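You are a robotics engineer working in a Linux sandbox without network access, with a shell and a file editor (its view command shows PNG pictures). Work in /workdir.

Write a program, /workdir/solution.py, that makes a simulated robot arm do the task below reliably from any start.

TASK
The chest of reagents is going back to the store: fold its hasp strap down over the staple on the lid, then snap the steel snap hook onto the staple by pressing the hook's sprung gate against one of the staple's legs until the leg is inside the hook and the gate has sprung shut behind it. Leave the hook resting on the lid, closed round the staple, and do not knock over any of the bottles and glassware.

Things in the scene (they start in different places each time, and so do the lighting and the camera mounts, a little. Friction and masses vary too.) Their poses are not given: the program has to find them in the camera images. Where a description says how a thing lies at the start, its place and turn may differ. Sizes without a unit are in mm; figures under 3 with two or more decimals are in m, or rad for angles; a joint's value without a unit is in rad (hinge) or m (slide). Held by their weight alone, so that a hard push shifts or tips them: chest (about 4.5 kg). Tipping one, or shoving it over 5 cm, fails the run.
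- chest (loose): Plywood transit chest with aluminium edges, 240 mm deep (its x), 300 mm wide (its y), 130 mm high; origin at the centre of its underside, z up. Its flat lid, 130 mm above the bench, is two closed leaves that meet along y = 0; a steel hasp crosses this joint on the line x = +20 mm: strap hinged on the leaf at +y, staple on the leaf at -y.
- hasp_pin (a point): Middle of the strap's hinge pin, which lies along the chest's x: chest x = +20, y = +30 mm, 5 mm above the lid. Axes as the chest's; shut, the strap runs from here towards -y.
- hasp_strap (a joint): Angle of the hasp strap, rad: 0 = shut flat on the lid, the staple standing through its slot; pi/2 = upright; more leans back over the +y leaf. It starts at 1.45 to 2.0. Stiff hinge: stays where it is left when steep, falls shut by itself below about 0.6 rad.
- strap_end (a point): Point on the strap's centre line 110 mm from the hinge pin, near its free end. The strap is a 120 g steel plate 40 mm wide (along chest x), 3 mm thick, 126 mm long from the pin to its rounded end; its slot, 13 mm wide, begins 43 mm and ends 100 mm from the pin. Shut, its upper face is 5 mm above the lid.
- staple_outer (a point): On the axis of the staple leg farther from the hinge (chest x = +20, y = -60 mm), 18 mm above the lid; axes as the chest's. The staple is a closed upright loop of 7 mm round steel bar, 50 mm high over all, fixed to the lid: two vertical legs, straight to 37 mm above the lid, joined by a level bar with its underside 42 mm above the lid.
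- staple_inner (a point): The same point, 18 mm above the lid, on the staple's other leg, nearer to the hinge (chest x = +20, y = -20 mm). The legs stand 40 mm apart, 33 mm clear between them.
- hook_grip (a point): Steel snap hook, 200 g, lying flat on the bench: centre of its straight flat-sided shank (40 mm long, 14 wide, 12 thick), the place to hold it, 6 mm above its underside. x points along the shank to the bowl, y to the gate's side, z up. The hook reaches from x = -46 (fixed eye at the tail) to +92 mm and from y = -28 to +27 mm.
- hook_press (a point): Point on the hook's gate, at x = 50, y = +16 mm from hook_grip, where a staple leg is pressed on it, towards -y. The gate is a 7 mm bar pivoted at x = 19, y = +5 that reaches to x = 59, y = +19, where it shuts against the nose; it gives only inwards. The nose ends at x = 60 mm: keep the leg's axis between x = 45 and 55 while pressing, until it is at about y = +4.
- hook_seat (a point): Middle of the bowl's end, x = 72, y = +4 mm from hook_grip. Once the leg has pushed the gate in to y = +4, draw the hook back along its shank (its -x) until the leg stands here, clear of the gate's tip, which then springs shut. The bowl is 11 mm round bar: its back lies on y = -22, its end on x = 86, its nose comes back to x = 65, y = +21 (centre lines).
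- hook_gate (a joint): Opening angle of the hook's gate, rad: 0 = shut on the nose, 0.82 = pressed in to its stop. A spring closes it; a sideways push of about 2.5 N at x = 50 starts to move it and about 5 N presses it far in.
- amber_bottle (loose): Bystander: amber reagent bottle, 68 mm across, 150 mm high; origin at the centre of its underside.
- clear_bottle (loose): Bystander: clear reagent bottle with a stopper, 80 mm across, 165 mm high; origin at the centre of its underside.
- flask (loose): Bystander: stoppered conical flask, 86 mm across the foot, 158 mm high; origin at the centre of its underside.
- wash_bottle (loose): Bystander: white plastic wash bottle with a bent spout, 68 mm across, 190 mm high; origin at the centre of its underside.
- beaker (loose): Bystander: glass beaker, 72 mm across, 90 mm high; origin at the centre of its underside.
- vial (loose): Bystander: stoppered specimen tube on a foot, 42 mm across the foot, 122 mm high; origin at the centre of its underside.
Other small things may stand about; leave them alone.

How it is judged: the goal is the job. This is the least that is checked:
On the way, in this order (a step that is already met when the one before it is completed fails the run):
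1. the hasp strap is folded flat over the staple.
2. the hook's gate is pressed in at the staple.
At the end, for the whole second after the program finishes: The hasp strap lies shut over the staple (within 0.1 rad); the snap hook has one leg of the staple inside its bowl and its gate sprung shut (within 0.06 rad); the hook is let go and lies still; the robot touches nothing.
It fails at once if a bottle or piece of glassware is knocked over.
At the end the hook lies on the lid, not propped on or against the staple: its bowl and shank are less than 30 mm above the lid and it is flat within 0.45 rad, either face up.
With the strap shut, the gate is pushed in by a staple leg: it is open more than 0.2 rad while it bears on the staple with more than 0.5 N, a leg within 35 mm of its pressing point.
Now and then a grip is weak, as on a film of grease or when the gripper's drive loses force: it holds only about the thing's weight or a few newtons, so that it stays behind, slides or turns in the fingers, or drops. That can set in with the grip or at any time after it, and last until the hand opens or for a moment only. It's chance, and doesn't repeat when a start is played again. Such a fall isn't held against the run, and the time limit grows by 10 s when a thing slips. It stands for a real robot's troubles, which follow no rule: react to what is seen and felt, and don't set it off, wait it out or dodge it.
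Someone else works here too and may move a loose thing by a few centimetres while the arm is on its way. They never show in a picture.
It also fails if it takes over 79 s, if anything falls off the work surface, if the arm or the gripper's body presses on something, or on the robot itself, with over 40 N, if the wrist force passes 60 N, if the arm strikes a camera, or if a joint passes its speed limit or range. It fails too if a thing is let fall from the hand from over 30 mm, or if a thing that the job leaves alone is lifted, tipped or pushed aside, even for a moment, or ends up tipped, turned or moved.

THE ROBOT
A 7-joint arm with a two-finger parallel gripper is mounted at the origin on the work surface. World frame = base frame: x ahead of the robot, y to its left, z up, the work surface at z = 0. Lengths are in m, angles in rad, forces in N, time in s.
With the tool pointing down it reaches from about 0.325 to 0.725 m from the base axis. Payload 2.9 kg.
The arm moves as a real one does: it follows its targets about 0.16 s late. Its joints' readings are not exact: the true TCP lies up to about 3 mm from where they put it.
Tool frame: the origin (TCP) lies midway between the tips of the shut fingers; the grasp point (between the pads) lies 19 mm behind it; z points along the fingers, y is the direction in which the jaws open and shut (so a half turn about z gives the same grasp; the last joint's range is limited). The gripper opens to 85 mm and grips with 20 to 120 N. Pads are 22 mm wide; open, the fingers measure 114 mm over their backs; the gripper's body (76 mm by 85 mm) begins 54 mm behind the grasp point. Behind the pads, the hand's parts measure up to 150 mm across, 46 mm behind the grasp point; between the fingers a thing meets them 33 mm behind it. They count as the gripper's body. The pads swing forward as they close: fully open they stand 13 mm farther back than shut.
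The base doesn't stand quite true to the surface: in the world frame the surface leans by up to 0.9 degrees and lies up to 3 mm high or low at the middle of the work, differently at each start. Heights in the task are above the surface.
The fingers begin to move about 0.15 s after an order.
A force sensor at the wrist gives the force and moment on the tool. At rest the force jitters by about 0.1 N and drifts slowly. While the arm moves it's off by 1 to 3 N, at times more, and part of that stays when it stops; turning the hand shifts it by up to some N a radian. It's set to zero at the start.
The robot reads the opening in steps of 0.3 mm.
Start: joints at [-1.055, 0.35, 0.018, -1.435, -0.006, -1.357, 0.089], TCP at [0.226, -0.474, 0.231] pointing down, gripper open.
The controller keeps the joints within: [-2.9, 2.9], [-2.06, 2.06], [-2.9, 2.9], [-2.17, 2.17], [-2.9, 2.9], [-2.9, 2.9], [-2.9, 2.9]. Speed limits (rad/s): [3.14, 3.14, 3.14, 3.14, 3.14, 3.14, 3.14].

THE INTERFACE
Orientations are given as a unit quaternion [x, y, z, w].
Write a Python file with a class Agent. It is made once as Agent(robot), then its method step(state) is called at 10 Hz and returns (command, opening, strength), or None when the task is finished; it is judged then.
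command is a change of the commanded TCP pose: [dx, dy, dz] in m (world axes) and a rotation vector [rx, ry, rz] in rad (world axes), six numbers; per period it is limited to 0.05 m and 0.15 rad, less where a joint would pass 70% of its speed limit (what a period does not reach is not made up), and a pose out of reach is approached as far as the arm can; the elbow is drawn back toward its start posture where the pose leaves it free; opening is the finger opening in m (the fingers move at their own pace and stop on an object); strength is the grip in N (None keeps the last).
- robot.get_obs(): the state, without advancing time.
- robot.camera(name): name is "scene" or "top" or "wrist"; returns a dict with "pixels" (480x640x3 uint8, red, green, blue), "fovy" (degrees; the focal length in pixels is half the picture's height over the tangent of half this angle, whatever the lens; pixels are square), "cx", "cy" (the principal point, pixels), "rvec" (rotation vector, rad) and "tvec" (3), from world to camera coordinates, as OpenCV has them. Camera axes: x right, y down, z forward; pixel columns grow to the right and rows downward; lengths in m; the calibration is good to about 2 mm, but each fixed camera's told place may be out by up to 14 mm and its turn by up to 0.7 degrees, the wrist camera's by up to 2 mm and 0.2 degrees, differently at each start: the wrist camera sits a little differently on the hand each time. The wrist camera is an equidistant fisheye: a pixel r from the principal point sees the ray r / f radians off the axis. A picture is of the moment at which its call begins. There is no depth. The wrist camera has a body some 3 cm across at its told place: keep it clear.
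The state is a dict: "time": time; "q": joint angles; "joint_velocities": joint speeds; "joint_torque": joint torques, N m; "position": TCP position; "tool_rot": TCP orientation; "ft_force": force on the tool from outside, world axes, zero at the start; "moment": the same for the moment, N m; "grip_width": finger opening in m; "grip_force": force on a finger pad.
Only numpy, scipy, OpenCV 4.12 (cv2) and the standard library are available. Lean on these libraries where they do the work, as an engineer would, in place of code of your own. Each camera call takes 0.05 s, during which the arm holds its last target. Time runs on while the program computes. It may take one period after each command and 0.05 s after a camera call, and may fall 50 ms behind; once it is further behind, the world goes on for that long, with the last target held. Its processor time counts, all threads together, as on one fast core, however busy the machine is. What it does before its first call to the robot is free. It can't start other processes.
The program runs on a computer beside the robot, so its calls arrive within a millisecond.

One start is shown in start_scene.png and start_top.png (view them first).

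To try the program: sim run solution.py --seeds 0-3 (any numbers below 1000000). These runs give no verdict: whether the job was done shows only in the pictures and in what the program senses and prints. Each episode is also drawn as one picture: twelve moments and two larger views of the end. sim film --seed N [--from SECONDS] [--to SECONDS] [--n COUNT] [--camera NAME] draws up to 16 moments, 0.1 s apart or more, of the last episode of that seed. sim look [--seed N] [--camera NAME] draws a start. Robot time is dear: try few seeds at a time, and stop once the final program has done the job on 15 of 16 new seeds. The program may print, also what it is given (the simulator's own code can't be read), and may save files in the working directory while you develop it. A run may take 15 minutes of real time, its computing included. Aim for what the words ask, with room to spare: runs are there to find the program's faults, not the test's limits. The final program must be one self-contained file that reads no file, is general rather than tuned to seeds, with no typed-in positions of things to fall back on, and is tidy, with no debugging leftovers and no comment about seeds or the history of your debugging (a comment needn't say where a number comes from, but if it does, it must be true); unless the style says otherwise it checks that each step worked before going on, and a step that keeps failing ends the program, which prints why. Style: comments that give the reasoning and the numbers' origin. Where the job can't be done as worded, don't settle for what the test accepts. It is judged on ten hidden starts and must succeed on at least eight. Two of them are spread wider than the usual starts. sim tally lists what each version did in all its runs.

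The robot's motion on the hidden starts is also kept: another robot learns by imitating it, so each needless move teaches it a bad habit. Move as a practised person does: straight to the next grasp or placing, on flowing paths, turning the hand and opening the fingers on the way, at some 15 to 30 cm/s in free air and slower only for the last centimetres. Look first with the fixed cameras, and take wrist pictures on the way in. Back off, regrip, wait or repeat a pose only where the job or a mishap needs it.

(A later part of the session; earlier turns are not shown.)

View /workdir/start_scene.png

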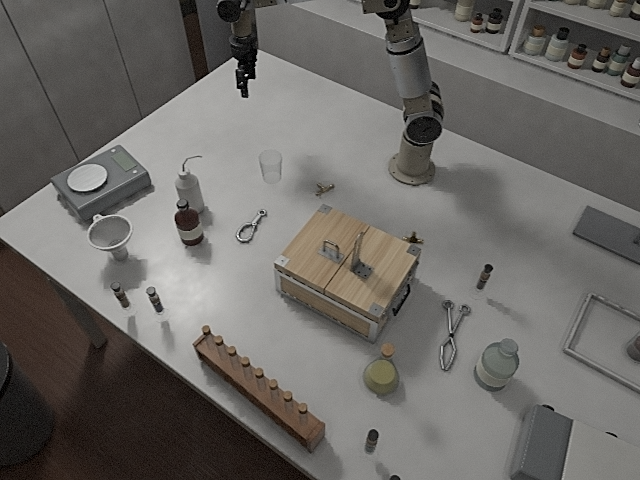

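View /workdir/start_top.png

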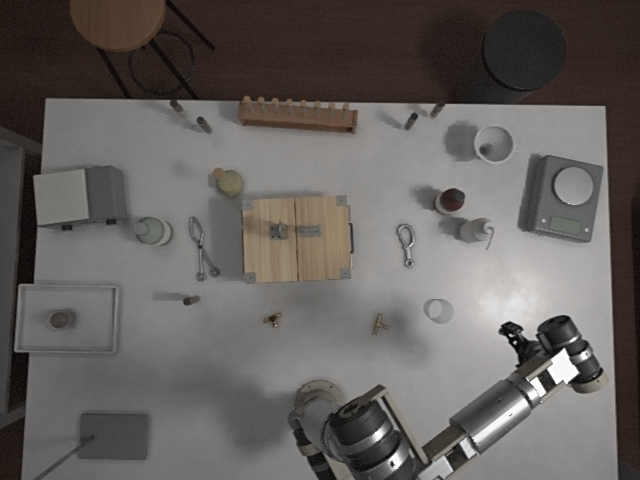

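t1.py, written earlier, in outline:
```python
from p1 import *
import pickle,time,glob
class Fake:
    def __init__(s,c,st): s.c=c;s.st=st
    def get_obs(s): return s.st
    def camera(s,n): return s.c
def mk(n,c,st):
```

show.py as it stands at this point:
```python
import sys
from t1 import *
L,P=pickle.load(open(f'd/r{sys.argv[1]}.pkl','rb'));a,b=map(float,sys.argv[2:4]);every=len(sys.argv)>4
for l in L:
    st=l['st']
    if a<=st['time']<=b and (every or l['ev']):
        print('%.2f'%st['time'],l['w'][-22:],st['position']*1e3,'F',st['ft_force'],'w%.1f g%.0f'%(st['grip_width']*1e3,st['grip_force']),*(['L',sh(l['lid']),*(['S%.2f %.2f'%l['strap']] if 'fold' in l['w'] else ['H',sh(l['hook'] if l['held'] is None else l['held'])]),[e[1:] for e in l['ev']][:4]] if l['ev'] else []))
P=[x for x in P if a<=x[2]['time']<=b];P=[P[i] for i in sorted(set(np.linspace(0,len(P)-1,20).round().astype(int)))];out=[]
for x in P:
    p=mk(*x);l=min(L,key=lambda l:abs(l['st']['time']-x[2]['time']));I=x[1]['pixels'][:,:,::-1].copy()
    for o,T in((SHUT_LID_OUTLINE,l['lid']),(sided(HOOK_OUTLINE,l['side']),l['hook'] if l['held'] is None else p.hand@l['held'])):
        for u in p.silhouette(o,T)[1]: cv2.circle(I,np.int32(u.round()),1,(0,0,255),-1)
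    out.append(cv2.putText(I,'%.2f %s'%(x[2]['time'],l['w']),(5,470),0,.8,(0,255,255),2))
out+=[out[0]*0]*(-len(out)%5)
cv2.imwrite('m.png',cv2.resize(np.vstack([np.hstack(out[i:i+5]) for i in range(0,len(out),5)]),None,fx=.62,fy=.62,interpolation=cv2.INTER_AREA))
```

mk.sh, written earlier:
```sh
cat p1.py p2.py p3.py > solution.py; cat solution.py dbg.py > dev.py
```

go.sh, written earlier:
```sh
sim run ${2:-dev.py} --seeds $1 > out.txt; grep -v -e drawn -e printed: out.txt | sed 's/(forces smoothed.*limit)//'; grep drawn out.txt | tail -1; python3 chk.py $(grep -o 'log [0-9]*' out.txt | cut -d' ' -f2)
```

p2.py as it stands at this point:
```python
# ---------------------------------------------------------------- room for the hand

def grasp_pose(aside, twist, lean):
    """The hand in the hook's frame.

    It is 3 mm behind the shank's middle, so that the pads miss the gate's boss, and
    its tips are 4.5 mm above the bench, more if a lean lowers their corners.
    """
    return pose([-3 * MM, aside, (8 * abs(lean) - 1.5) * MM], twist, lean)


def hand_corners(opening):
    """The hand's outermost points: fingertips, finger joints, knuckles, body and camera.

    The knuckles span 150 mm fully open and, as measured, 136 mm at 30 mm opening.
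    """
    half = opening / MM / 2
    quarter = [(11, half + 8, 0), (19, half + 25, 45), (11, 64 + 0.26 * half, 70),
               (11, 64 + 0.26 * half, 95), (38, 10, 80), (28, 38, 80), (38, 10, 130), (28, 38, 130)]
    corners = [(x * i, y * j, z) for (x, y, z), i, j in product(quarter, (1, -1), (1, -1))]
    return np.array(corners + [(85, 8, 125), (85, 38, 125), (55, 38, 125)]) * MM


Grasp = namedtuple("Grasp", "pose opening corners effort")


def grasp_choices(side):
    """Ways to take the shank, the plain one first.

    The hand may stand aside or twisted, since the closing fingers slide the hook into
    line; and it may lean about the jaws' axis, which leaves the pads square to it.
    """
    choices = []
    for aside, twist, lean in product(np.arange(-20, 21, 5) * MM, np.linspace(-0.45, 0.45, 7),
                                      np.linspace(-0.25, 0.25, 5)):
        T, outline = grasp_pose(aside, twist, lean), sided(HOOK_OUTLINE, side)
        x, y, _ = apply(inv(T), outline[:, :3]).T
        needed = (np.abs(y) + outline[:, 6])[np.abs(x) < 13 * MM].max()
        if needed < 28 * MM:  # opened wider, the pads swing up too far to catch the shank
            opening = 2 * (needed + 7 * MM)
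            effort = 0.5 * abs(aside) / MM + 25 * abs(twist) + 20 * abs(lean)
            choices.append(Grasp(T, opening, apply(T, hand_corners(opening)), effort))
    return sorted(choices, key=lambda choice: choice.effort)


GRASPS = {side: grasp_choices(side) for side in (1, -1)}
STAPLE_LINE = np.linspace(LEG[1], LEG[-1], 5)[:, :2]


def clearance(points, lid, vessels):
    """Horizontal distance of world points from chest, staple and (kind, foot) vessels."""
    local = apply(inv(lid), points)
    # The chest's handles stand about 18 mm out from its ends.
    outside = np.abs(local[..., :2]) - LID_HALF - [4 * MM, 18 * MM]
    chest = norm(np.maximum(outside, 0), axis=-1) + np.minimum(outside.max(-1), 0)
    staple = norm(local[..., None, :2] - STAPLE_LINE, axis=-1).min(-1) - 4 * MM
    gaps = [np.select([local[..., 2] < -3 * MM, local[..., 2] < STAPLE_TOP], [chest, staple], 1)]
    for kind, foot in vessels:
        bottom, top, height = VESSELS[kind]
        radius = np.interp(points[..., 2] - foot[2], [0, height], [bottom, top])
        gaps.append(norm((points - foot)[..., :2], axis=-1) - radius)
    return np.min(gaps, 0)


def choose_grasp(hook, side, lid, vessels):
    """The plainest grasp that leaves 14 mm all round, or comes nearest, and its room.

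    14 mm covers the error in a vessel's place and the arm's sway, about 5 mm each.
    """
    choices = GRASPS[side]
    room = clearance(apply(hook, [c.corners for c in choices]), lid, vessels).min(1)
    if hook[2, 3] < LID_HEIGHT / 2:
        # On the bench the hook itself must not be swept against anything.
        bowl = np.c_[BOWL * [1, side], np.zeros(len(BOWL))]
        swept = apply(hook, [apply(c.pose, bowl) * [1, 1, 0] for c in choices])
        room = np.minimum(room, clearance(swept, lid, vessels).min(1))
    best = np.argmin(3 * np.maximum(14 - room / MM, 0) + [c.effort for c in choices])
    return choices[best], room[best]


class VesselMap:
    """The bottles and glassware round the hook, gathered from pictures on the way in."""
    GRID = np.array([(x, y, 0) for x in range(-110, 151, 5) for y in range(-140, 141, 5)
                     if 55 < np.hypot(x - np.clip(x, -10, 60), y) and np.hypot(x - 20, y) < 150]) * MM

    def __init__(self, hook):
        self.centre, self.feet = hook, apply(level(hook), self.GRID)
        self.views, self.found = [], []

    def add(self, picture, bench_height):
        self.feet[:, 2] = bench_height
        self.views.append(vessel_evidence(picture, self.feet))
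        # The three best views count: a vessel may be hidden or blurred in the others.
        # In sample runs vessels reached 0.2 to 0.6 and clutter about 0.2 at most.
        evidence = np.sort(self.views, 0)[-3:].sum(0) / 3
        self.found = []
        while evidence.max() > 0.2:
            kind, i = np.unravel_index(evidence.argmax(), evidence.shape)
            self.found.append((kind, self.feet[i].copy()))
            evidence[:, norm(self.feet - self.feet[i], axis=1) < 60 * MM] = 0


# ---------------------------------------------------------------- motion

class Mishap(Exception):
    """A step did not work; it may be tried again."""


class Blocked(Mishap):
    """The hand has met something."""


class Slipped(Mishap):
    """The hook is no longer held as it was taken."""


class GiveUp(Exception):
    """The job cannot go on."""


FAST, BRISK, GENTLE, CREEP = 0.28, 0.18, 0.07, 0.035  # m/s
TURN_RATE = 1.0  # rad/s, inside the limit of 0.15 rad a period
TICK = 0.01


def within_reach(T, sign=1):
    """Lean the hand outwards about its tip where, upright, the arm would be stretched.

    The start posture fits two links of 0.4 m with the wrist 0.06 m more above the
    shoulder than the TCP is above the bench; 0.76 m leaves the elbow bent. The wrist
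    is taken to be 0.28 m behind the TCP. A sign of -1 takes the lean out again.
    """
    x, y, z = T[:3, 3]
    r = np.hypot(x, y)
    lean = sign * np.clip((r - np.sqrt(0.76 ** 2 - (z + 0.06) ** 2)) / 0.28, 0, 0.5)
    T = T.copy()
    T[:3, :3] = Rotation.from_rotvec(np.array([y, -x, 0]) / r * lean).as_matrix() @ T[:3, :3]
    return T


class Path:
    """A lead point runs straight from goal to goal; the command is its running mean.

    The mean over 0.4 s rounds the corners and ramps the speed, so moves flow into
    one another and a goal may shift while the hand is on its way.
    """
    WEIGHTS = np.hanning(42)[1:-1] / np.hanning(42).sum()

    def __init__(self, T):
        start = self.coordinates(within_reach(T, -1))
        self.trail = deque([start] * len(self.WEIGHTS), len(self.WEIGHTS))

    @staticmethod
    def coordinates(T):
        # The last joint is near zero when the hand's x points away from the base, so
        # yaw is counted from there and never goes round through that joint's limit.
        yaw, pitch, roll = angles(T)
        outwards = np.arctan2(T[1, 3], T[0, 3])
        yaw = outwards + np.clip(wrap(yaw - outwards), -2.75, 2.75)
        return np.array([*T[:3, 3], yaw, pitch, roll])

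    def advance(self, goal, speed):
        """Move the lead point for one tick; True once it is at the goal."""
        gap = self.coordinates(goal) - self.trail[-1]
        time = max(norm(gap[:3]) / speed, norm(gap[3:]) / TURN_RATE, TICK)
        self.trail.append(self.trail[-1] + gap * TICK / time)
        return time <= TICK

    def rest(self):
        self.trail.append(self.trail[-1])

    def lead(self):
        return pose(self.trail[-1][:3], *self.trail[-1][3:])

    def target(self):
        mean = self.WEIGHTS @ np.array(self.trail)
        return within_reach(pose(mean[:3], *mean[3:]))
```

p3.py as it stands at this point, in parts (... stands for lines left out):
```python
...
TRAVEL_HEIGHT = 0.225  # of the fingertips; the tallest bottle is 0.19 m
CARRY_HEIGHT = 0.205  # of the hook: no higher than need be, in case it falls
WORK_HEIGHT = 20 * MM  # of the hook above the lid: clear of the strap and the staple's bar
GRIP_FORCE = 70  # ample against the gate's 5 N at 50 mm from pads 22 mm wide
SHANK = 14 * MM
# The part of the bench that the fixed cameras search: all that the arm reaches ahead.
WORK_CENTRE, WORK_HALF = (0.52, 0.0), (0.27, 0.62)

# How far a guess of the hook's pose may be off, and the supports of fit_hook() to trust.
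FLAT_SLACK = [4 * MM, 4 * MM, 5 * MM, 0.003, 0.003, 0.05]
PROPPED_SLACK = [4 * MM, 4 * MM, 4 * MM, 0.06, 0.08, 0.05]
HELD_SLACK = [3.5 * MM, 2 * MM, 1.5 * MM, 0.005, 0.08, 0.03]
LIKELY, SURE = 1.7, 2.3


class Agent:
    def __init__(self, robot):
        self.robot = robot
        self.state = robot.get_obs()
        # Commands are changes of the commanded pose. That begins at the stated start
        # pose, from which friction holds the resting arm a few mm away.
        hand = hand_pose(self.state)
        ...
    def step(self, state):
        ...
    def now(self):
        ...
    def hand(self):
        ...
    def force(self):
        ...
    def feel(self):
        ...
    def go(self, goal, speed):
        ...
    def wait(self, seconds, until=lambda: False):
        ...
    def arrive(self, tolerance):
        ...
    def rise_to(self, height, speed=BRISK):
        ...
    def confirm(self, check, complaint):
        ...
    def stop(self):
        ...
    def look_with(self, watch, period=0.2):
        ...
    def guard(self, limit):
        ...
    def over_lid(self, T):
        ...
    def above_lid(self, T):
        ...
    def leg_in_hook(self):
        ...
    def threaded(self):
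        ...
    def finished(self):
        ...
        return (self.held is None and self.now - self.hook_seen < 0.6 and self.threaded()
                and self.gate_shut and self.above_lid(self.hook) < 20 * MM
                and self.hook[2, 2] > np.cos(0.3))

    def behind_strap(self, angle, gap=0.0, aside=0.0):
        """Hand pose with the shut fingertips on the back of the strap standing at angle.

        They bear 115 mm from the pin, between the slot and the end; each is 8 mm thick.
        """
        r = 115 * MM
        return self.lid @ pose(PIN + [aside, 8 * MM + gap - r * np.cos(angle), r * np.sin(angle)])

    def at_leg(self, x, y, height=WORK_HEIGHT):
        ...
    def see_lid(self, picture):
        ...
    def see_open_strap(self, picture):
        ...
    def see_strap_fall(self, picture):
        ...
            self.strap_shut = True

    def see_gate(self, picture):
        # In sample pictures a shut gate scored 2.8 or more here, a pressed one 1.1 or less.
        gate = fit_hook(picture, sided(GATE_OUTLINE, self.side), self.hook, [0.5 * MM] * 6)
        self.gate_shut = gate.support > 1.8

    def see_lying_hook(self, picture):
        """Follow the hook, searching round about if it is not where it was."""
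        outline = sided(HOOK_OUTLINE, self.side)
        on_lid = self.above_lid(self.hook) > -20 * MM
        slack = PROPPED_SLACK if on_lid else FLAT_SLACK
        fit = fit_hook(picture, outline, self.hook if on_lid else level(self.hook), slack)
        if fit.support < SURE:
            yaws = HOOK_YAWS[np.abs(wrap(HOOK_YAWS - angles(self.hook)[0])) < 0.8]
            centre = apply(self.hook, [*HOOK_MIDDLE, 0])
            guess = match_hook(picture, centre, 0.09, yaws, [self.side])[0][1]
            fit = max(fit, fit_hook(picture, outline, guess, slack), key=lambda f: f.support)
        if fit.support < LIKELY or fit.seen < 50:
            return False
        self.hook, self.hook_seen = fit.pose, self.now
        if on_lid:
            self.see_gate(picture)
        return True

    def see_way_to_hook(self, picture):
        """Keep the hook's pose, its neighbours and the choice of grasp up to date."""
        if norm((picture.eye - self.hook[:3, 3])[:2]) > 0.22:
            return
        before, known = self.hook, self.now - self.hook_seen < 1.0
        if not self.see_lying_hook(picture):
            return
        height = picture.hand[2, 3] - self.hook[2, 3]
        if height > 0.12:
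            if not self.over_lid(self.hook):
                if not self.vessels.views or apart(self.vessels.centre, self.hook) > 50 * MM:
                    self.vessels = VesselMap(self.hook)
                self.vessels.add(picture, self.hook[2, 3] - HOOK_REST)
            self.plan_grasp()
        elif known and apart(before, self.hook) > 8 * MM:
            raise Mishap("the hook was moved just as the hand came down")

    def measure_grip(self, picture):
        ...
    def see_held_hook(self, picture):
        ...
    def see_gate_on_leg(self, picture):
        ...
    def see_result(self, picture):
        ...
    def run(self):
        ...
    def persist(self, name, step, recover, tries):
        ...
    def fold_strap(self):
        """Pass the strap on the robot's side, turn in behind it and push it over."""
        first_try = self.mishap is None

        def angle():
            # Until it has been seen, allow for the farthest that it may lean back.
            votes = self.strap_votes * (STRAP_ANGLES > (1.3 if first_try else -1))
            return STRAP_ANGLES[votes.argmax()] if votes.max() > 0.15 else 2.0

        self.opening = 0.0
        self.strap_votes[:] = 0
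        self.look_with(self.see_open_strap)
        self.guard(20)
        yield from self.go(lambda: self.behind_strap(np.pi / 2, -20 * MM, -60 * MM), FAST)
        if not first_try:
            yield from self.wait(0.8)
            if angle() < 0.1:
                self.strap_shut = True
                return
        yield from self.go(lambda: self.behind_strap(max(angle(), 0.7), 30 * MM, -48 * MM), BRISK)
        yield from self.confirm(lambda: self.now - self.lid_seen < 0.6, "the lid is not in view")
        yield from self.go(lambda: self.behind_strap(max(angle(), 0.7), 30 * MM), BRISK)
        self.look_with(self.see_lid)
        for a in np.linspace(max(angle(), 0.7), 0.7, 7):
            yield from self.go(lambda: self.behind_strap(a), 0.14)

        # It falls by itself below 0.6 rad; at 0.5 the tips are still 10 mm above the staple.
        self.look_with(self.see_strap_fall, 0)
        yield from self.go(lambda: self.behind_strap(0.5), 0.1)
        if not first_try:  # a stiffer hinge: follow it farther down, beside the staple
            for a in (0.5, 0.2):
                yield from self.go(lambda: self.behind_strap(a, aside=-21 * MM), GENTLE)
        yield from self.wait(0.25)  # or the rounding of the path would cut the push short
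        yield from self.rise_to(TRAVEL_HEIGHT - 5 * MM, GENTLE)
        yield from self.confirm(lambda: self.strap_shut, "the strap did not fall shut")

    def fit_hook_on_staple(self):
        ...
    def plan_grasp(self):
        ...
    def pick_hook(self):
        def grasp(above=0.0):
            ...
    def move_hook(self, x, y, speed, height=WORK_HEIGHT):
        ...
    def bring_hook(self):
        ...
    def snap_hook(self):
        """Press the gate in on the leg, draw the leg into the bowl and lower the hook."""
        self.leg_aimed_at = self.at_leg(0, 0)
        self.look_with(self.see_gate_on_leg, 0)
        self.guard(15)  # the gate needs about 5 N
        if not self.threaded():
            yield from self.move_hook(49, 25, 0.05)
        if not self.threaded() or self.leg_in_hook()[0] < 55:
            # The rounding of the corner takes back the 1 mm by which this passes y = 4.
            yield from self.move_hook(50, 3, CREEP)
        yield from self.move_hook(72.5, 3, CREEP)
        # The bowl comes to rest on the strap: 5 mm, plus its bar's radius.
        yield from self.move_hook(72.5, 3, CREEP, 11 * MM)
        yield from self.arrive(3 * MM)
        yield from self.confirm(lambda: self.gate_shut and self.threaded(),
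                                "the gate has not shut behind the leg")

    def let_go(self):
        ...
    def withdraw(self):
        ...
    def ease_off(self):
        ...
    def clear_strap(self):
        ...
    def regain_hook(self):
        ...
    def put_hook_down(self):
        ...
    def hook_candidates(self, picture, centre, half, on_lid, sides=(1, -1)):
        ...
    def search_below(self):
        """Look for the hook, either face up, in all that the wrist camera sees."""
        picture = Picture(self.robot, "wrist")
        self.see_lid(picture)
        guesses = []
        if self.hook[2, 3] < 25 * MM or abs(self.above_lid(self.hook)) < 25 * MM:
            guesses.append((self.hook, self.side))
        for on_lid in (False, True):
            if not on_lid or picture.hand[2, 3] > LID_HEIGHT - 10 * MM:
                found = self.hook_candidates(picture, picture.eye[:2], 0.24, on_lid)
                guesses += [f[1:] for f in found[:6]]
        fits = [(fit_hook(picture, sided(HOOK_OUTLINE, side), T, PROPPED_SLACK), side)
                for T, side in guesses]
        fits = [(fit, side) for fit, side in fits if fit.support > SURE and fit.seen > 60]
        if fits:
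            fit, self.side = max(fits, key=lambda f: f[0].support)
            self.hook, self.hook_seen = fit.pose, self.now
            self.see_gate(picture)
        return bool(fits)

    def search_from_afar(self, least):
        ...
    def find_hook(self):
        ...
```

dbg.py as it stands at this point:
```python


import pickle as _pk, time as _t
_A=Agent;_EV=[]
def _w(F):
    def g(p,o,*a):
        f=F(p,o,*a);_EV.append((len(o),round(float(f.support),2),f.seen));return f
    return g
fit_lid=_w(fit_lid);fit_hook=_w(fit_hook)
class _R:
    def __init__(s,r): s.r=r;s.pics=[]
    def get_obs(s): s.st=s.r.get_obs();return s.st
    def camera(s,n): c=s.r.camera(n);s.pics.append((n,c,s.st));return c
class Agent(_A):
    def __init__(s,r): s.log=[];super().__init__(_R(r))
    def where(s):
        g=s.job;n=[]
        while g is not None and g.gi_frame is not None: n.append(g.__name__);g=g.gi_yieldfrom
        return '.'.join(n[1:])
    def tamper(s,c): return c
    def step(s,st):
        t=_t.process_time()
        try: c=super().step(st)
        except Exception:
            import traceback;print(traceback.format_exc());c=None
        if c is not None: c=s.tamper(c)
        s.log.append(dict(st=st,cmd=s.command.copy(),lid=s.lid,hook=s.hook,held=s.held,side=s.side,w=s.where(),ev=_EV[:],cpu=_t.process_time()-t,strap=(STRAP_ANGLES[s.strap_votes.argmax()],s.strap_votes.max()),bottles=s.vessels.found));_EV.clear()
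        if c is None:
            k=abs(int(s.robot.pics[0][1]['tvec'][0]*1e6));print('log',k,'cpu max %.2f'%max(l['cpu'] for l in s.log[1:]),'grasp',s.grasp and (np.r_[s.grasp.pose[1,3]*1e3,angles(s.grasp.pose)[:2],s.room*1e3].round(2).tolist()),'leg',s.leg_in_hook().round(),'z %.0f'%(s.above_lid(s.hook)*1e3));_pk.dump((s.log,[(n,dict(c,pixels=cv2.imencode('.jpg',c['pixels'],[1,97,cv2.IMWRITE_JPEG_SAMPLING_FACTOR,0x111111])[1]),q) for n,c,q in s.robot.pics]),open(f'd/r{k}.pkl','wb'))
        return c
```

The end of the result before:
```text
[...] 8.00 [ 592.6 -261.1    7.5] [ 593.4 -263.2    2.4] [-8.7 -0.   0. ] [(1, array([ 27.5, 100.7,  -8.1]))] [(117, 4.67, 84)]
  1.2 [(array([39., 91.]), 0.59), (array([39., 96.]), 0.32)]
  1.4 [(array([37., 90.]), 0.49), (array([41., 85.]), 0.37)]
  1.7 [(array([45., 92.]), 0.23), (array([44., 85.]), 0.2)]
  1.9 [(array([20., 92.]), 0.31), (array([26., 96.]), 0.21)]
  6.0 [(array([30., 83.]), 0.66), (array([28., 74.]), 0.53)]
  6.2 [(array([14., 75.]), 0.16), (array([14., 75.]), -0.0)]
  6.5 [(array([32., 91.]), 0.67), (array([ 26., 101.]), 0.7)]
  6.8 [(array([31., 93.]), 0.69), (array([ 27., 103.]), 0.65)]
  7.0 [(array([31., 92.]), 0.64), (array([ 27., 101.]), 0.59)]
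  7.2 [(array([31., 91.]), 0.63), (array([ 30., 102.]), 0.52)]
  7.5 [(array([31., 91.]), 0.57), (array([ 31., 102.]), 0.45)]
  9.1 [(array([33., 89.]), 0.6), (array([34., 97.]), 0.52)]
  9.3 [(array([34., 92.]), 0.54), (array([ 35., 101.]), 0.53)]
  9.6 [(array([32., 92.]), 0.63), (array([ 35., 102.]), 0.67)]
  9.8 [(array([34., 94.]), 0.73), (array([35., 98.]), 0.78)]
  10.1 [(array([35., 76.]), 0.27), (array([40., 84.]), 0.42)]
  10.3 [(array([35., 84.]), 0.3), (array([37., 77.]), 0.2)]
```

```bash
cd /workdir; python3 - <<'E'
s=open('p2.py').read()
s=s.replace('''            kind, i = np.unravel_index(evidence.argmax(), evidence.shape)
            self.found.append((kind, self.feet[i].copy()))
            evidence[:, norm(self.feet - self.feet[i], axis=1) < 60 * MM] = 0
''','''            near = norm(self.feet - self.feet[evidence.max(0).argmax()], axis=1) < 60 * MM
            # A wider vessel farther off looks much the same: allow for each likely reading.
            for kind, scores in enumerate(evidence * near):
                if scores.max() > 0.8 * evidence.max():
                    self.found.append((kind, self.feet[scores.argmax()].copy()))
            evidence[:, near] = 0
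''')
open('p2.py','w').write(s)
s=open('p3.py').read()
s=s.replace('''        yield from self.arrive(3 * MM)
''','''        self.strength = 20  # letting go from a hard grip jolts the wrist
        yield from self.arrive(3 * MM)
''')
open('p3.py','w').write(s)
E
sh mk.sh; sh go.sh 3,19,12,18
```

```text
seed 3: ran (16.95 s)
  peaks : {'wrist_N': 4.71, 'joint_speed': 0.64}; upsets: ['chest was moved 25 mm at 1.9 s']
    Done: the strap is shut and the hook lies closed round the staple.
    log 6883 cpu max 0.08 grasp [-5.0, 0.3, -0.25, 15.48] leg [73.  1.] z 10
seed 19: ran (16.3 s)
  peaks : {'wrist_N': 5.15, 'joint_speed': 0.49}
    Done: the strap is shut and the hook lies closed round the staple.
    log 2638 cpu max 0.10 grasp [0.0, -0.0, -0.25, 16.63] leg [74.  4.] z 7
seed 12: ran (11.97 s, 0.97 s of it while the program computed)
  peaks : {'wrist_N': 5.23, 'joint_speed': 0.29}
    7.5 s, fitting the hook: there is no room for the hand beside the hook.
    7.9 s, fitting the hook: there is no room for the hand beside the hook.
    8.2 s, fitting the hook: there is no room for the hand beside the hook.
    8.6 s, fitting the hook: there is no room for the hand beside the hook.
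    9.0 s, fitting the hook: there is no room for the hand beside the hook.
    9.4 s, fitting the hook: there is no room for the hand beside the hook.
    9.7 s, fitting the hook: there is no room for the hand beside the hook.
    10.1 s, fitting the hook: there is no room for the hand beside the hook.
    10.4 s, fitting the hook: there is no room for the hand beside the hook.
    Giving up: fitting the hook failed 9 times.
    log 6452 cpu max 0.23 grasp [-5.0, -0.45, 0.25, -11.4] leg [ 317. -340.] z -129
seed 18: ran (16.35 s, 0.05 s of it while the program computed)
  peaks : {'wrist_N': 11.72, 'joint_speed': 0.36}; upsets: ['chest was moved 35 mm at 5.1 s']
    Done: the strap is shut and the hook lies closed round the staple.
    log 17456 cpu max 0.09 grasp [0.0, -0.0, 0.0, 192.89] leg [71.  4.] z 16
4 run
seed 19 drawn, picture: /workdir/pics/film_26_19.png
6883 kind 1 at [40.2 95.7] moved [1. 1.] {'fold_': 6, 'pick_': 6, 'bring': 5, 'snap_': 6, 'let_g': 1, 'withd': 2, '': 1}
2638 kind 0 at [  29.3 -103.5] moved [0. 0.] {'fold_': 4, 'pick_': 2, 'bring': 12, 'snap_': 5, 'let_g': 2, 'withd': 1, '': 1}
17456 {'fold_': 13, 'pick_': 5, 'bring': 6, 'snap_': 5, 'let_g': 3, 'withd': 1, '': 1}
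```

```bash
cd /workdir; python3 -c "
from t1 import *
L,P=pickle.load(open('d/r6452.pkl','rb'))
for l in L[:64]:
    if 'pick' in l['w'] and l['ev']: print('%.2f'%l['st']['time'],sh(l['hook']),[(int(k),apply(inv(l['hook']),f)[:2]*1e3) for k,f in l['bottles']],l['ev'])
"; python3 show.py 2638 8.3 9.7 1 | cut -c1-90;python3 show.py 17456 2.8 5.5 1 | cut -c1-170; python3 show.py 6452 6.3 7.9 >/dev/null; cp m.png m1.png;  python3 show.py 17456 11 16
```

View /workdir/m1.png

View /workdir/m.png

```text
4.80 [463.  469.4   6. ] [-24.   0.   0.] [] [(136, 0.96, 92)]
6.30 [464.3 462.5   3.1] [-24.6  -0.   -0.1] [] [(117, 3.34, 117)]
6.55 [463.2 462.1   1.8] [-24.5  -0.    0. ] [(1, array([ 61. , 100.7]))] [(117, 3.4, 117)]
6.80 [462.7 461.6   2.1] [-25.1  -0.   -0. ] [(1, array([ 60.3, 101.9]))] [(117, 3.47, 117)]
7.05 [462.5 461.1   1.3] [-24.8   0.   -0. ] [(1, array([ 60.8, 102.2])), (0, array([-4.1, 62. ])), (1, array([-9.1, 62. ]))] [(117, 3.55, 117)]
7.30 [462.8 460.9   1.9] [-24.8   0.    0. ] [(0, array([60.5, 92.3])), (1, array([ 60.4, 102.3])), (0, array([-4.4, 62.1])), (1, array([-9.4, 62.1]))] [(117, 3.73, 117)]
8.30 .pick_hook.arrive.wait [ 477.8 -452.2    8.6] F [-0.5 -0.   0.7] w27.9 g0 L [605.4   
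8.45 _staple.pick_hook.wait [ 476.3 -452.7    1.3] F [-0.1 -0.1  0.3] w27.9 g0
8.55 _staple.pick_hook.wait [ 476.2 -452.7   -0.4] F [-0.  -0.1  0.4] w27.9 g0
8.65 _staple.pick_hook.wait [ 476.5 -452.4   -1. ] F [-0.2  0.2  0.4] w22.0 g0
8.75 .bring_hook.rise_to.go [ 476.7 -452.5   -1. ] F [-2.7  0.2 11.7] w11.6 g72
8.85 .bring_hook.rise_to.go [ 476.7 -452.5   -0.9] F [-0.3 -0.9  3.8] w11.6 g71 L [605.4  
9.00 .bring_hook.rise_to.go [ 476.8 -452.5   -0.9] F [-0.3 -0.9  4. ] w11.6 g71
9.10 .bring_hook.rise_to.go [ 473.  -447.5    1. ] F [-0.9  0.3 -4.6] w11.6 g70 L [605.4  
9.25 .bring_hook.rise_to.go [ 475.4 -448.1   24.1] F [-1.2 -0.2 -3.1] w11.6 g70
9.35 .bring_hook.rise_to.go [ 475.9 -449.    47. ] F [-0.6  0.5 -2. ] w11.6 g70 L [605.4  
9.50 .bring_hook.rise_to.go [ 476.4 -449.3   78.1] F [-0.1  0.8 -3. ] w11.6 g70
9.60 ring_hook.move_hook.go [ 476.2 -449.3  101.2] F [-0.2  0.5 -3. ] w11.6 g70 L [605.4  
2.85 persist.fold_strap.go [592.5  80.5 252.5] F [0.3 0.1 0.3] w0.0 g0
2.95 persist.fold_strap.go [604.1 102.  253.3] F [ 0.8 -0.8  0.7] w0.0 g0 L [650.2  80.4 131.3] [-3.9 -0.8  0.9] S1.93 0.70 [(1.0, 121)]
3.10 persist.fold_strap.go [613.6 128.5 253. ] F [-0.1 -0.3  0.3] w0.0 g0
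3.20 persist.fold_strap.go [619.1 144.2 251.9] F [-0.1 -0.8  0.3] w0.0 g0 L [649.   80.4 131.1] [-4.  -1.2  1. ] S1.93 0.84 [(0.95, 108)]
3.35 persist.fold_strap.go [623.9 169.8 250.2] F [-2.9 -1.3  0.3] w0.0 g0
3.45 persist.fold_strap.go [632.1 187.8 249.6] F [-0.5  1.1  0.3] w0.0 g0 L [648.8  80.8 131.6] [-3.9 -1.1  1. ] S1.93 0.84 [(0.96, 107)]
3.60 persist.fold_strap.go [650.5 189.8 248.5] F [ 0.3 -1.7  0.2] w0.0 g0
3.70 persist.fold_strap.go [661.3 185.1 248.2] F [ 0.4 -0.  -0.4] w0.0 g0 L [649.1  79.9 130.9] [-4.  -0.9  0.6] S1.93 0.84 [(1.0, 94)]
3.85 persist.fold_strap.go [668.3 172.  248.2] F [-0.4  1.   0.5] w0.0 g0
3.95 persist.fold_strap.go [671.  156.1 247.6] F [-0.5 -0.7 -1. ] w-0.0 g0 L [649.3  79.7 130.6] [-4.1 -0.9  0.5] S1.93 0.84 [(0.93, 90)]
4.10 persist.fold_strap.go [670.3 141.9 251.2] F [-1.5  5.  11.7] w-0.0 g6
4.20 persist.fold_strap.go [670.3 124.5 248.8] F [ 1.4  0.6 -0.7] w-0.0 g0 L [649.7  79.2 129.5] [-4.  -0.8  0.4] S1.93 0.84 [(1.0, 90)]
4.35 persist.fold_strap.go [669.1  94.9 247.1] F [-0.3 -0.6  0. ] w-0.0 g0
4.45 persist.fold_strap.go [668.6  78.9 244.2] F [-0.2 -1.1 -0.4] w-0.0 g0 L [650.3  79.  130.7] [-3.9 -0.9  1. ] S1.93 0.84 [(0.97, 92)]
4.60 persist.fold_strap.go [667.5  64.8 238.1] F [0.2 0.3 1.1] w-0.0 g0
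4.70 ersist.fold_strap.wait [666.5  56.9 230.9] F [ 0.1 -0.3  0.5] w-0.0 g0 L [650.5  79.3 130.8] [-3.8 -0.8  1. ] S1.93 0.84 [(0.96, 92)]
4.85 ersist.fold_strap.wait [665.7  42.9 219.9] F [ 0.  -0.2  0.7] w0.0 g0 L [650.7  79.2 131.3] [-3.9 -0.7  1. ] S1.93 0.84 [(0.96, 92)]
5.00 .fold_strap.rise_to.go [665.4  28.7 208.3] F [-0.1 -0.   0.2] w0.0 g0 L [651.   79.2 131.3] [-3.9 -0.7  0.9] S1.93 0.84 [(0.96, 91)]
5.15 .fold_strap.rise_to.go [665.4  15.  199.8] F [-0.5 -0.6 -0. ] w0.0 g0 L [682.   95.5 132. ] [-3.9 -0.6  0.8] S1.93 0.84 [(0.17, 90), (0.96, 101)]
5.30 old_strap.confirm.wait [665.2  13.  196.9] F [ 0.1 -0.4 -0.2] w0.0 g0 L [681.9  96.1 132.3] [-3.8 -0.6  0.8] S1.93 0.84 [(0.94, 101)]
5.45 old_strap.confirm.wait [663.9  13.8 197.9] F [-0.9 -0.4 -0.9] w0.0 g0 L [681.8  96.3 132.6] [-3.9 -0.6  0.6] S1.93 0.84 [(0.93, 102)]
11.15 ring_hook.move_hook.go [ 601.9 -110.8  208.7] F [-0.1 -0.7 -3.1] w11.3 g71 L [684.3  93.2 132.6] [-3.9 -0.2  0.3] H [ 2.3 -0.7 -0.3] [ 0.2 -0.8  0. ] [(0.86, 124), (4.48, 69)]
11.40 ring_hook.move_hook.go [626.9 -51.3 208.5] F [-0.5 -0.8 -1.4] w11.3 g71 L [683.3  96.3 132.3] [-3.8 -0.3  0.5] H [ 2.2 -0.7 -0.3] [ 0.3 -1.3  0.1] [(0.9, 154), (4.65, 69)]
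11.65 snap_hook.move_hook.go [642.1 -12.2 195.6] F [-0.4 -0.6 -2.6] w11.3 g71 L [682.1  95.2 131.5] [-3.8 -0.4  0.9] H [ 2.2 -0.5 -0.3] [ 0.  -0.9  0.1] [(0.83, 161), (4.18, 69)]
11.80 snap_hook.move_hook.go [647.3  -8.5 182.6] F [ 0.5  0.4 -1.9] w11.3 g71 L [681.9  95.3 131.2] [-3.8 -0.2  0.7] H [ 2.5 -0.5  0.5] [-0.2  0.7  0.1] [(0.87, 154), (4.23, 69), (4.91, 14)]
11.95 snap_hook.move_hook.go [646.   -7.7 166. ] F [-0.5 -0.5 -3.1] w11.3 g71 L [681.8  95.4 131.1] [-3.9 -0.1  0.6] H [ 2.4 -0.4  0.4] [-0.5  0.6  0. ] [(0.91, 133), (4.09, 69), (4.2, 14)]
12.10 snap_hook.move_hook.go [644.9  -6.8 155.2] F [ 0.1 -0.2 -3. ] w11.3 g71 L [681.8  95.1 131.3] [-3.9 -0.2  0.7] H [ 2.2 -0.4  0.2] [-0.3 -0.5  0. ] [(0.88, 126), (3.99, 69), (3.8, 14)]
12.25 snap_hook.move_hook.go [644.1  -4.6 149.5] F [ 0.1 -1.7 -2.7] w11.3 g71 L [681.8  95.  131.4] [-4.  -0.3  0.8] H [ 2.2 -0.4 -0. ] [-0.3 -0.7  0.1] [(0.87, 126), (3.9, 69), (3.77, 14)]
12.40 snap_hook.move_hook.go [643.3   6.7 147.1] F [-0.4  0.3 -3.1] w11.3 g71 L [681.6  94.7 131.4] [-3.9 -0.3  1.2] H [ 2.3 -0.4  0.4] [-0.4  1.1  0. ] [(0.93, 125), (4.09, 69), (3.08, 14)]
12.55 snap_hook.move_hook.go [643.2  17.8 147.3] F [-0.5 -1.4 -3. ] w11.3 g71 L [681.6  95.  131.8] [-3.9 -0.5  0.9] H [ 2.4 -0.5  0.2] [-0.7  0.   0. ] [(0.96, 125), (3.9, 69), (2.7, 14)]
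12.70 snap_hook.move_hook.go [643.8  16.7 148.3] F [ 0.5 -2.3 -2.6] w11.3 g71 L [681.7  94.3 131.8] [-3.9 -0.5  1. ] H [ 2.  -0.2 -0. ] [-0.9  0.   0. ] [(0.95, 126), (3.91, 69), (3.86, 14)]
12.85 snap_hook.move_hook.go [644.   18.2 149. ] F [ 0.4 -3.  -3.3] w11.3 g71 L [681.7  95.  131.8] [-3.9 -0.5  0.9] H [ 2.  -0.6 -0.1] [-0.5 -0.3  0.1] [(0.95, 127), (3.93, 69), (3.69, 14)]
13.00 snap_hook.move_hook.go [645.7  24.1 151.3] F [ 0.5 -4.  -2.4] w11.3 g71 L [681.5  94.8 132. ] [-3.8 -0.8  1.1] H [ 2.  -1.  -0.5] [ 0.1 -1.5  0.1] [(0.92, 133), (4.04, 69), (-0.09, 14)]
13.15 snap_hook.move_hook.go [643.4  28.1 151.4] F [ 0.4 -4.3 -2.5] w11.3 g71 L [681.3  94.6 131.8] [-3.8 -0.6  1.1] H [ 2.1 -0.7 -0.6] [-0.5 -1.1  0.1] [(0.93, 132), (3.69, 69), (1.11, 14)]
13.30 snap_hook.move_hook.go [638.4  33.3 151. ] F [ 0.3 -4.  -2.5] w11.3 g71 L [681.3  94.4 131.8] [-3.9 -0.5  1. ] H [ 2.2 -0.5  0.1] [-0.3 -1.   0.1] [(0.88, 134), (3.4, 69), (0.01, 14)]
13.45 snap_hook.move_hook.go [633.2  36.  150.8] F [-0.4 -3.1 -2.3] w11.3 g71 L [681.2  94.2 132. ] [-3.8 -0.9  1.2] H [ 2.  -0.9 -0.4] [-0.  -1.4  0. ] [(0.89, 134), (3.43, 69), (-0.25, 14)]
13.60 .snap_hook.arrive.wait [627.7  39.4 150. ] F [ 0.4 -1.4 -1.9] w11.3 g71 L [681.3  94.5 132. ] [-3.6 -0.8  1.2] H [ 2.  -0.4 -0.8] [-0.1 -1.2  0.1] [(0.92, 135), (2.71, 69), (4.01, 14)]
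13.75 .snap_hook.arrive.wait [624.1  47.5 149.1] F [-0.3 -1.2 -2. ] w11.3 g71 L [681.6  93.8 131.8] [-4.2 -0.5  1.1] H [ 2.2 -0.8  0.7] [ 1.  -1.5 -0. ] [(0.9, 144), (2.17, 69), (2.21, 69), (1.25, 69)]
13.90 .snap_hook.arrive.wait [622.3  41.5 146.2] F [-0.8 -0.2 -2. ] w11.3 g71 L [681.4  93.3 131.8] [-3.9 -0.7  1.3] H [ 2.1 -0.8  0.3] [ 0.9 -1.2  0.1] [(0.94, 128), (2.91, 69), (4.94, 14)]
14.05 _on_staple.let_go.wait [622.7  35.3 144.1] F [-0.2 -0.9 -2.5] w11.3 g71 L [681.6  93.5 131.7] [-4.  -0.5  1.2] H [625.1  34.1 144.5] [-2.6 -1.3  1.3] [(0.94, 124), (2.78, 69), (4.27, 14)]
14.40 le.withdraw.rise_to.go [623.1  34.3 143.5] F [-0.1 -0.7 -0.4] w29.7 g0 L [681.6  93.8 131.9] [-4.  -0.5  1.2] H [625.5  34.1 143.4] [-3.7  1.2  1.4] [(0.94, 121), (3.05, 83), (4.29, 14)]
14.65 e.withdraw.arrive.wait [621.3  34.8 146.6] F [-0.7  0.1 -1.3] w30.0 g0 L [681.5  93.8 132.3] [-4.  -0.6  1.2] H [625.8  34.7 144.3] [-4.5  2.3  1.6] [(0.96, 123), (3.03, 85), (4.6, 14)]
14.90 e.withdraw.arrive.wait [622.9  34.3 178.1] F [ 0.1 -0.8  0. ] w30.0 g0 L [681.6  94.7 132.5] [-3.9 -0.6  1. ] H [626.   35.3 147. ] [-4.5  4.5  0.8] [(0.93, 151), (3.43, 89), (4.52, 14)]
```

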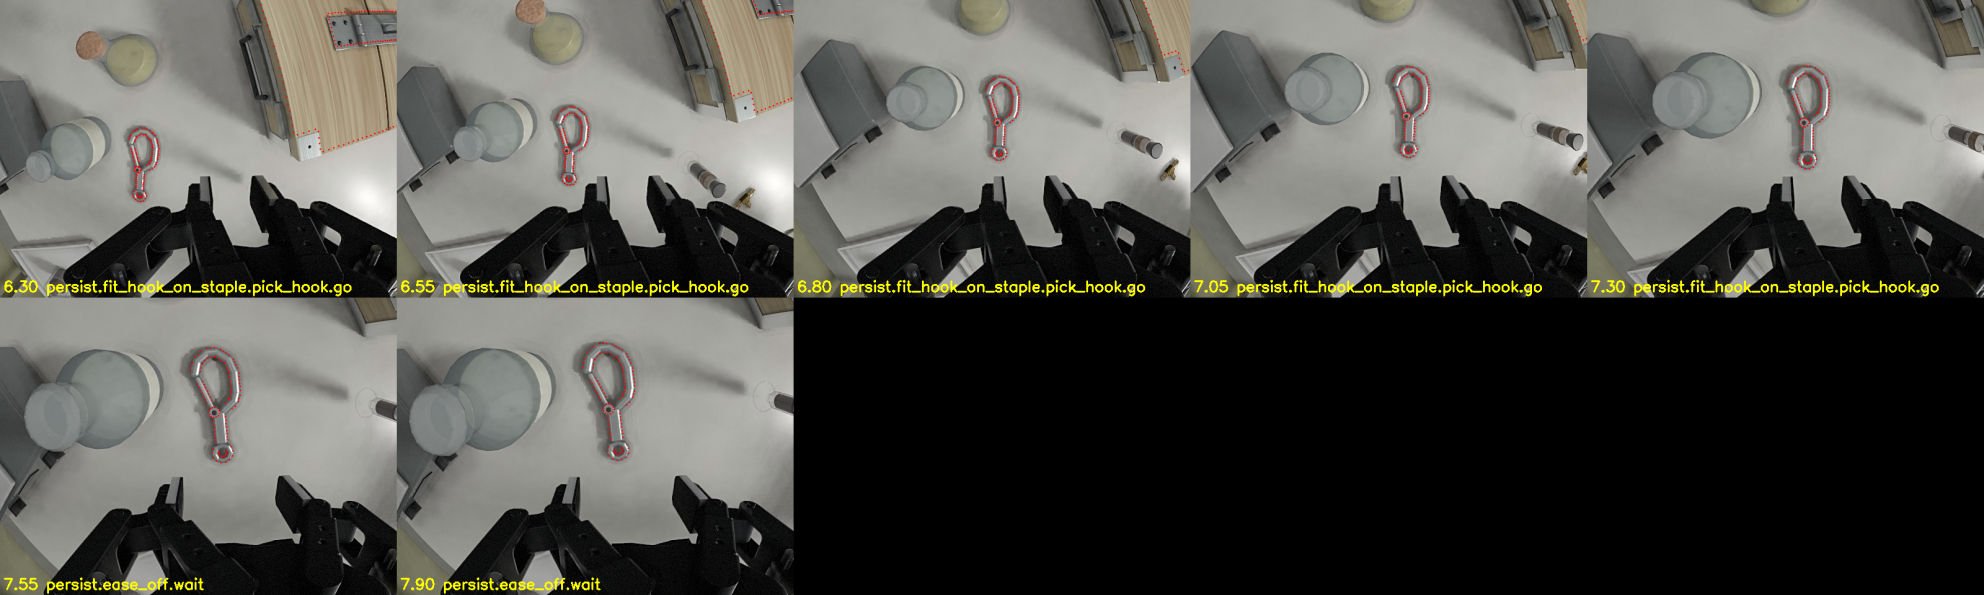

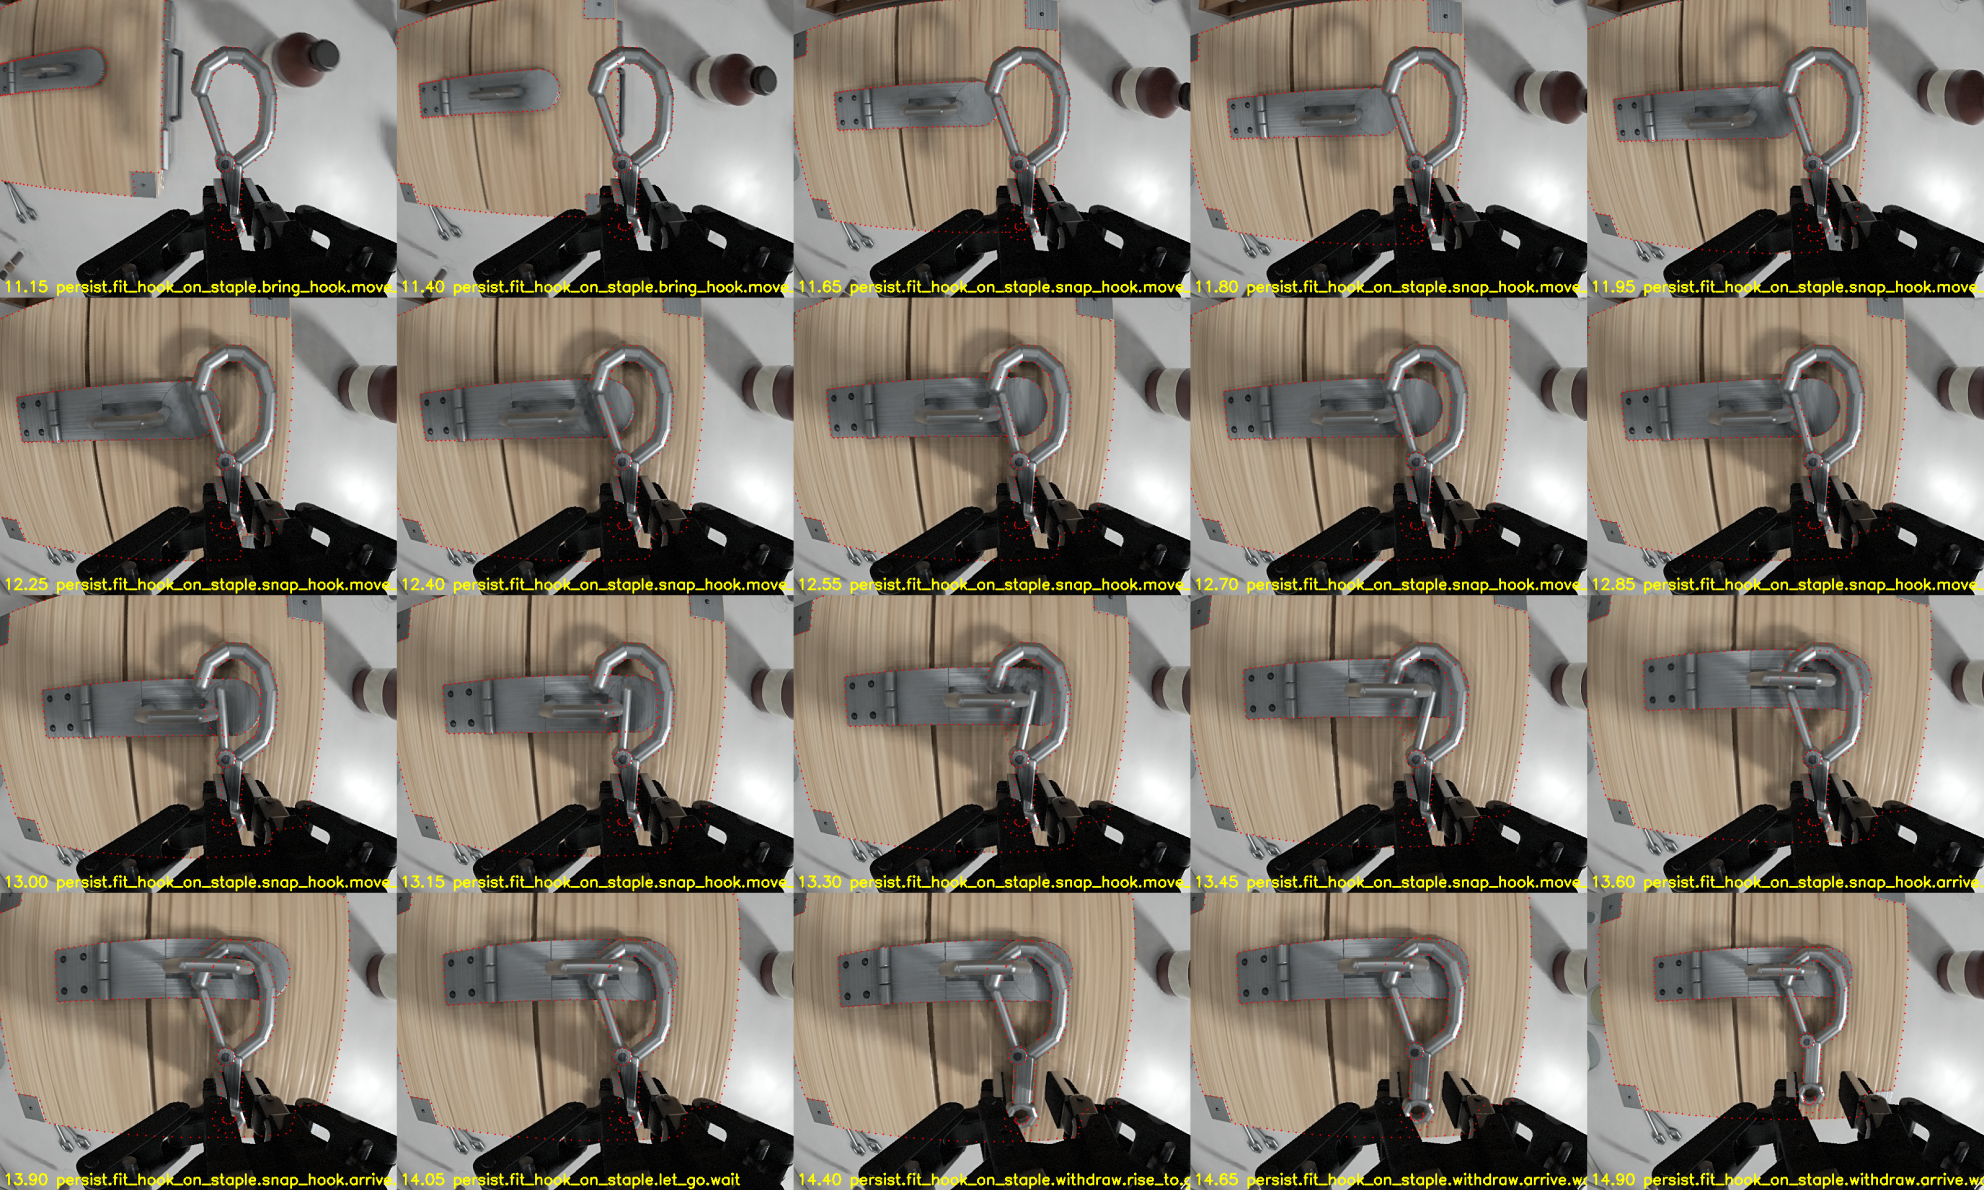

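```bash
cd /workdir; python3 - <<'E'
s=open('p2.py').read()
s=s.replace('''        self.found = []
        while''','''        # Close to the hook its own edges and shadows can pass for a foot: ask for more.
        evidence -= 0.15 * (norm(self.GRID, axis=1) - VESSELS[:, :1] < 42 * MM)
        self.found = []
        while''').replace("axis=1) < 60 * MM","axis=1) < 70 * MM")
open('p2.py','w').write(s)
s=open('p3.py').read()
a=s.index("    def see_lying_hook");b=s.index("    def see_way_to_hook")
s=s[:a]+'''    def fit_lying_hook(self, picture, guess, side):
        """Fit the hook lying flat; on the lid, where the hasp may prop it up, tilted too."""
        outline = sided(HOOK_OUTLINE, side)
        if self.above_lid(guess) < -20 * MM:
            return fit_hook(picture, outline, level(guess), BENCH_SLACK)
        flat = pose([0, 0, HOOK_REST + MM - self.above_lid(guess)]) @ level(guess)
        fit = fit_hook(picture, outline, flat, LID_SLACK)
        if fit.support < SURE:
            for T in (guess, *(flat @ tilt for tilt in PROPPED)):
                other = fit_hook(picture, outline, T, PROPPED_SLACK)
                if other.support > max(fit.support + 0.3, SURE):
                    fit = other
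        return fit

    def see_lying_hook(self, picture):
        """Follow the hook, searching round about if it is not where it was."""
        fit = self.fit_lying_hook(picture, self.hook, self.side)
        if fit.support < SURE:
            yaws = HOOK_YAWS[np.abs(wrap(HOOK_YAWS - angles(self.hook)[0])) < 0.8]
            centre = apply(self.hook, [*HOOK_MIDDLE, 0])
            guess = match_hook(picture, centre, 0.09, yaws, [self.side])[0][1]
            fit = max(fit, self.fit_lying_hook(picture, guess, self.side), key=lambda f: f.support)
        if fit.support < LIKELY or fit.seen < 50:
            return False
        height = fit.pose[2, 3]
        if self.now - self.hook_seen < 1.0:  # it comes from apparent size and is the least sure
            height = (height + self.hook[2, 3]) / 2
        self.hook, self.hook_seen = at_height(fit.pose, height), self.now
        if self.over_lid(self.hook):
            self.see_gate(picture)
        return True

'''+s[b:]
s=s.replace('''        fits = [(fit_hook(picture, sided(HOOK_OUTLINE, side), T, PROPPED_SLACK), side)
                for T, side in guesses]''','''        fits = [(self.fit_lying_hook(picture, T, side), side) for T, side in guesses]''')
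s=s.replace("guesses += [f[1:] for f in found[:6]]","guesses += [f[1:] for side in (1, -1) for f in [f for f in found if f[2] == side][:2]]")
s=s.replace("FLAT_SLACK =","BENCH_SLACK =").replace("PROPPED_SLACK = [4 * MM, 4 * MM, 4 * MM, 0.06, 0.08, 0.05]","LID_SLACK = [4 * MM, 4 * MM, 0.7 * MM, 0.03, 0.05, 0.05]\nPROPPED_SLACK = [5 * MM, 5 * MM, 6 * MM, 0.15, 0.12, 0.05]")
s=s.replace("LIKELY, SURE = 1.7, 2.3\n","LIKELY, SURE = 1.7, 2.3\n# Guesses for a hook that has fallen with its bowl, or its tail, on the staple.\nPROPPED = [pose([0, 0, 18 * MM], pitch=-0.4), pose([0, 0, 30 * MM], pitch=0.35)]\n")
s=s.replace("r = 115","r = 117").replace("They bear 115 mm from the pin, between the slot and the end; each is 8 mm thick.","They bear 117 mm from the pin: lower down, the strap's end would catch under the\n        step on a finger's back. Each fingertip is about 8 mm thick.")
s=s.replace("self.see_open_strap)\n        self.guard(20)","self.see_open_strap)\n        self.guard(25)").replace("(72.5, 3,","(72.5, 4,")
open('p3.py','w').write(s)
E
sh mk.sh; for c in "'bring' in s.where() and s.state['position'][2]>.05" "'snap_hook.arrive' in s.where() and s.gate_shut and s.gate_pressed"; do sed "s/def tamper(s,c): return c/def tamper(s,c): return None if $c else c/" dev.py > dev2.py; sim run dev2.py --seeds 3 | grep -e peaks -e ran; done
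```

```text
seed 3: ran (11.01 s, 0.06 s of it while the program computed)
  peaks (forces smoothed over 0.04 s; joint_speed as a share of its limit): {'wrist_N': 4.22, 'joint_speed': 0.8}; upsets: ['chest was moved 25 mm at 2.0 s']
seed 3: ran (15.64 s, 0.09 s of it while the program computed)
  peaks (forces smoothed over 0.04 s; joint_speed as a share of its limit): {'wrist_N': 4.58, 'joint_speed': 0.72}; upsets: ['chest was moved 25 mm at 1.9 s']
```

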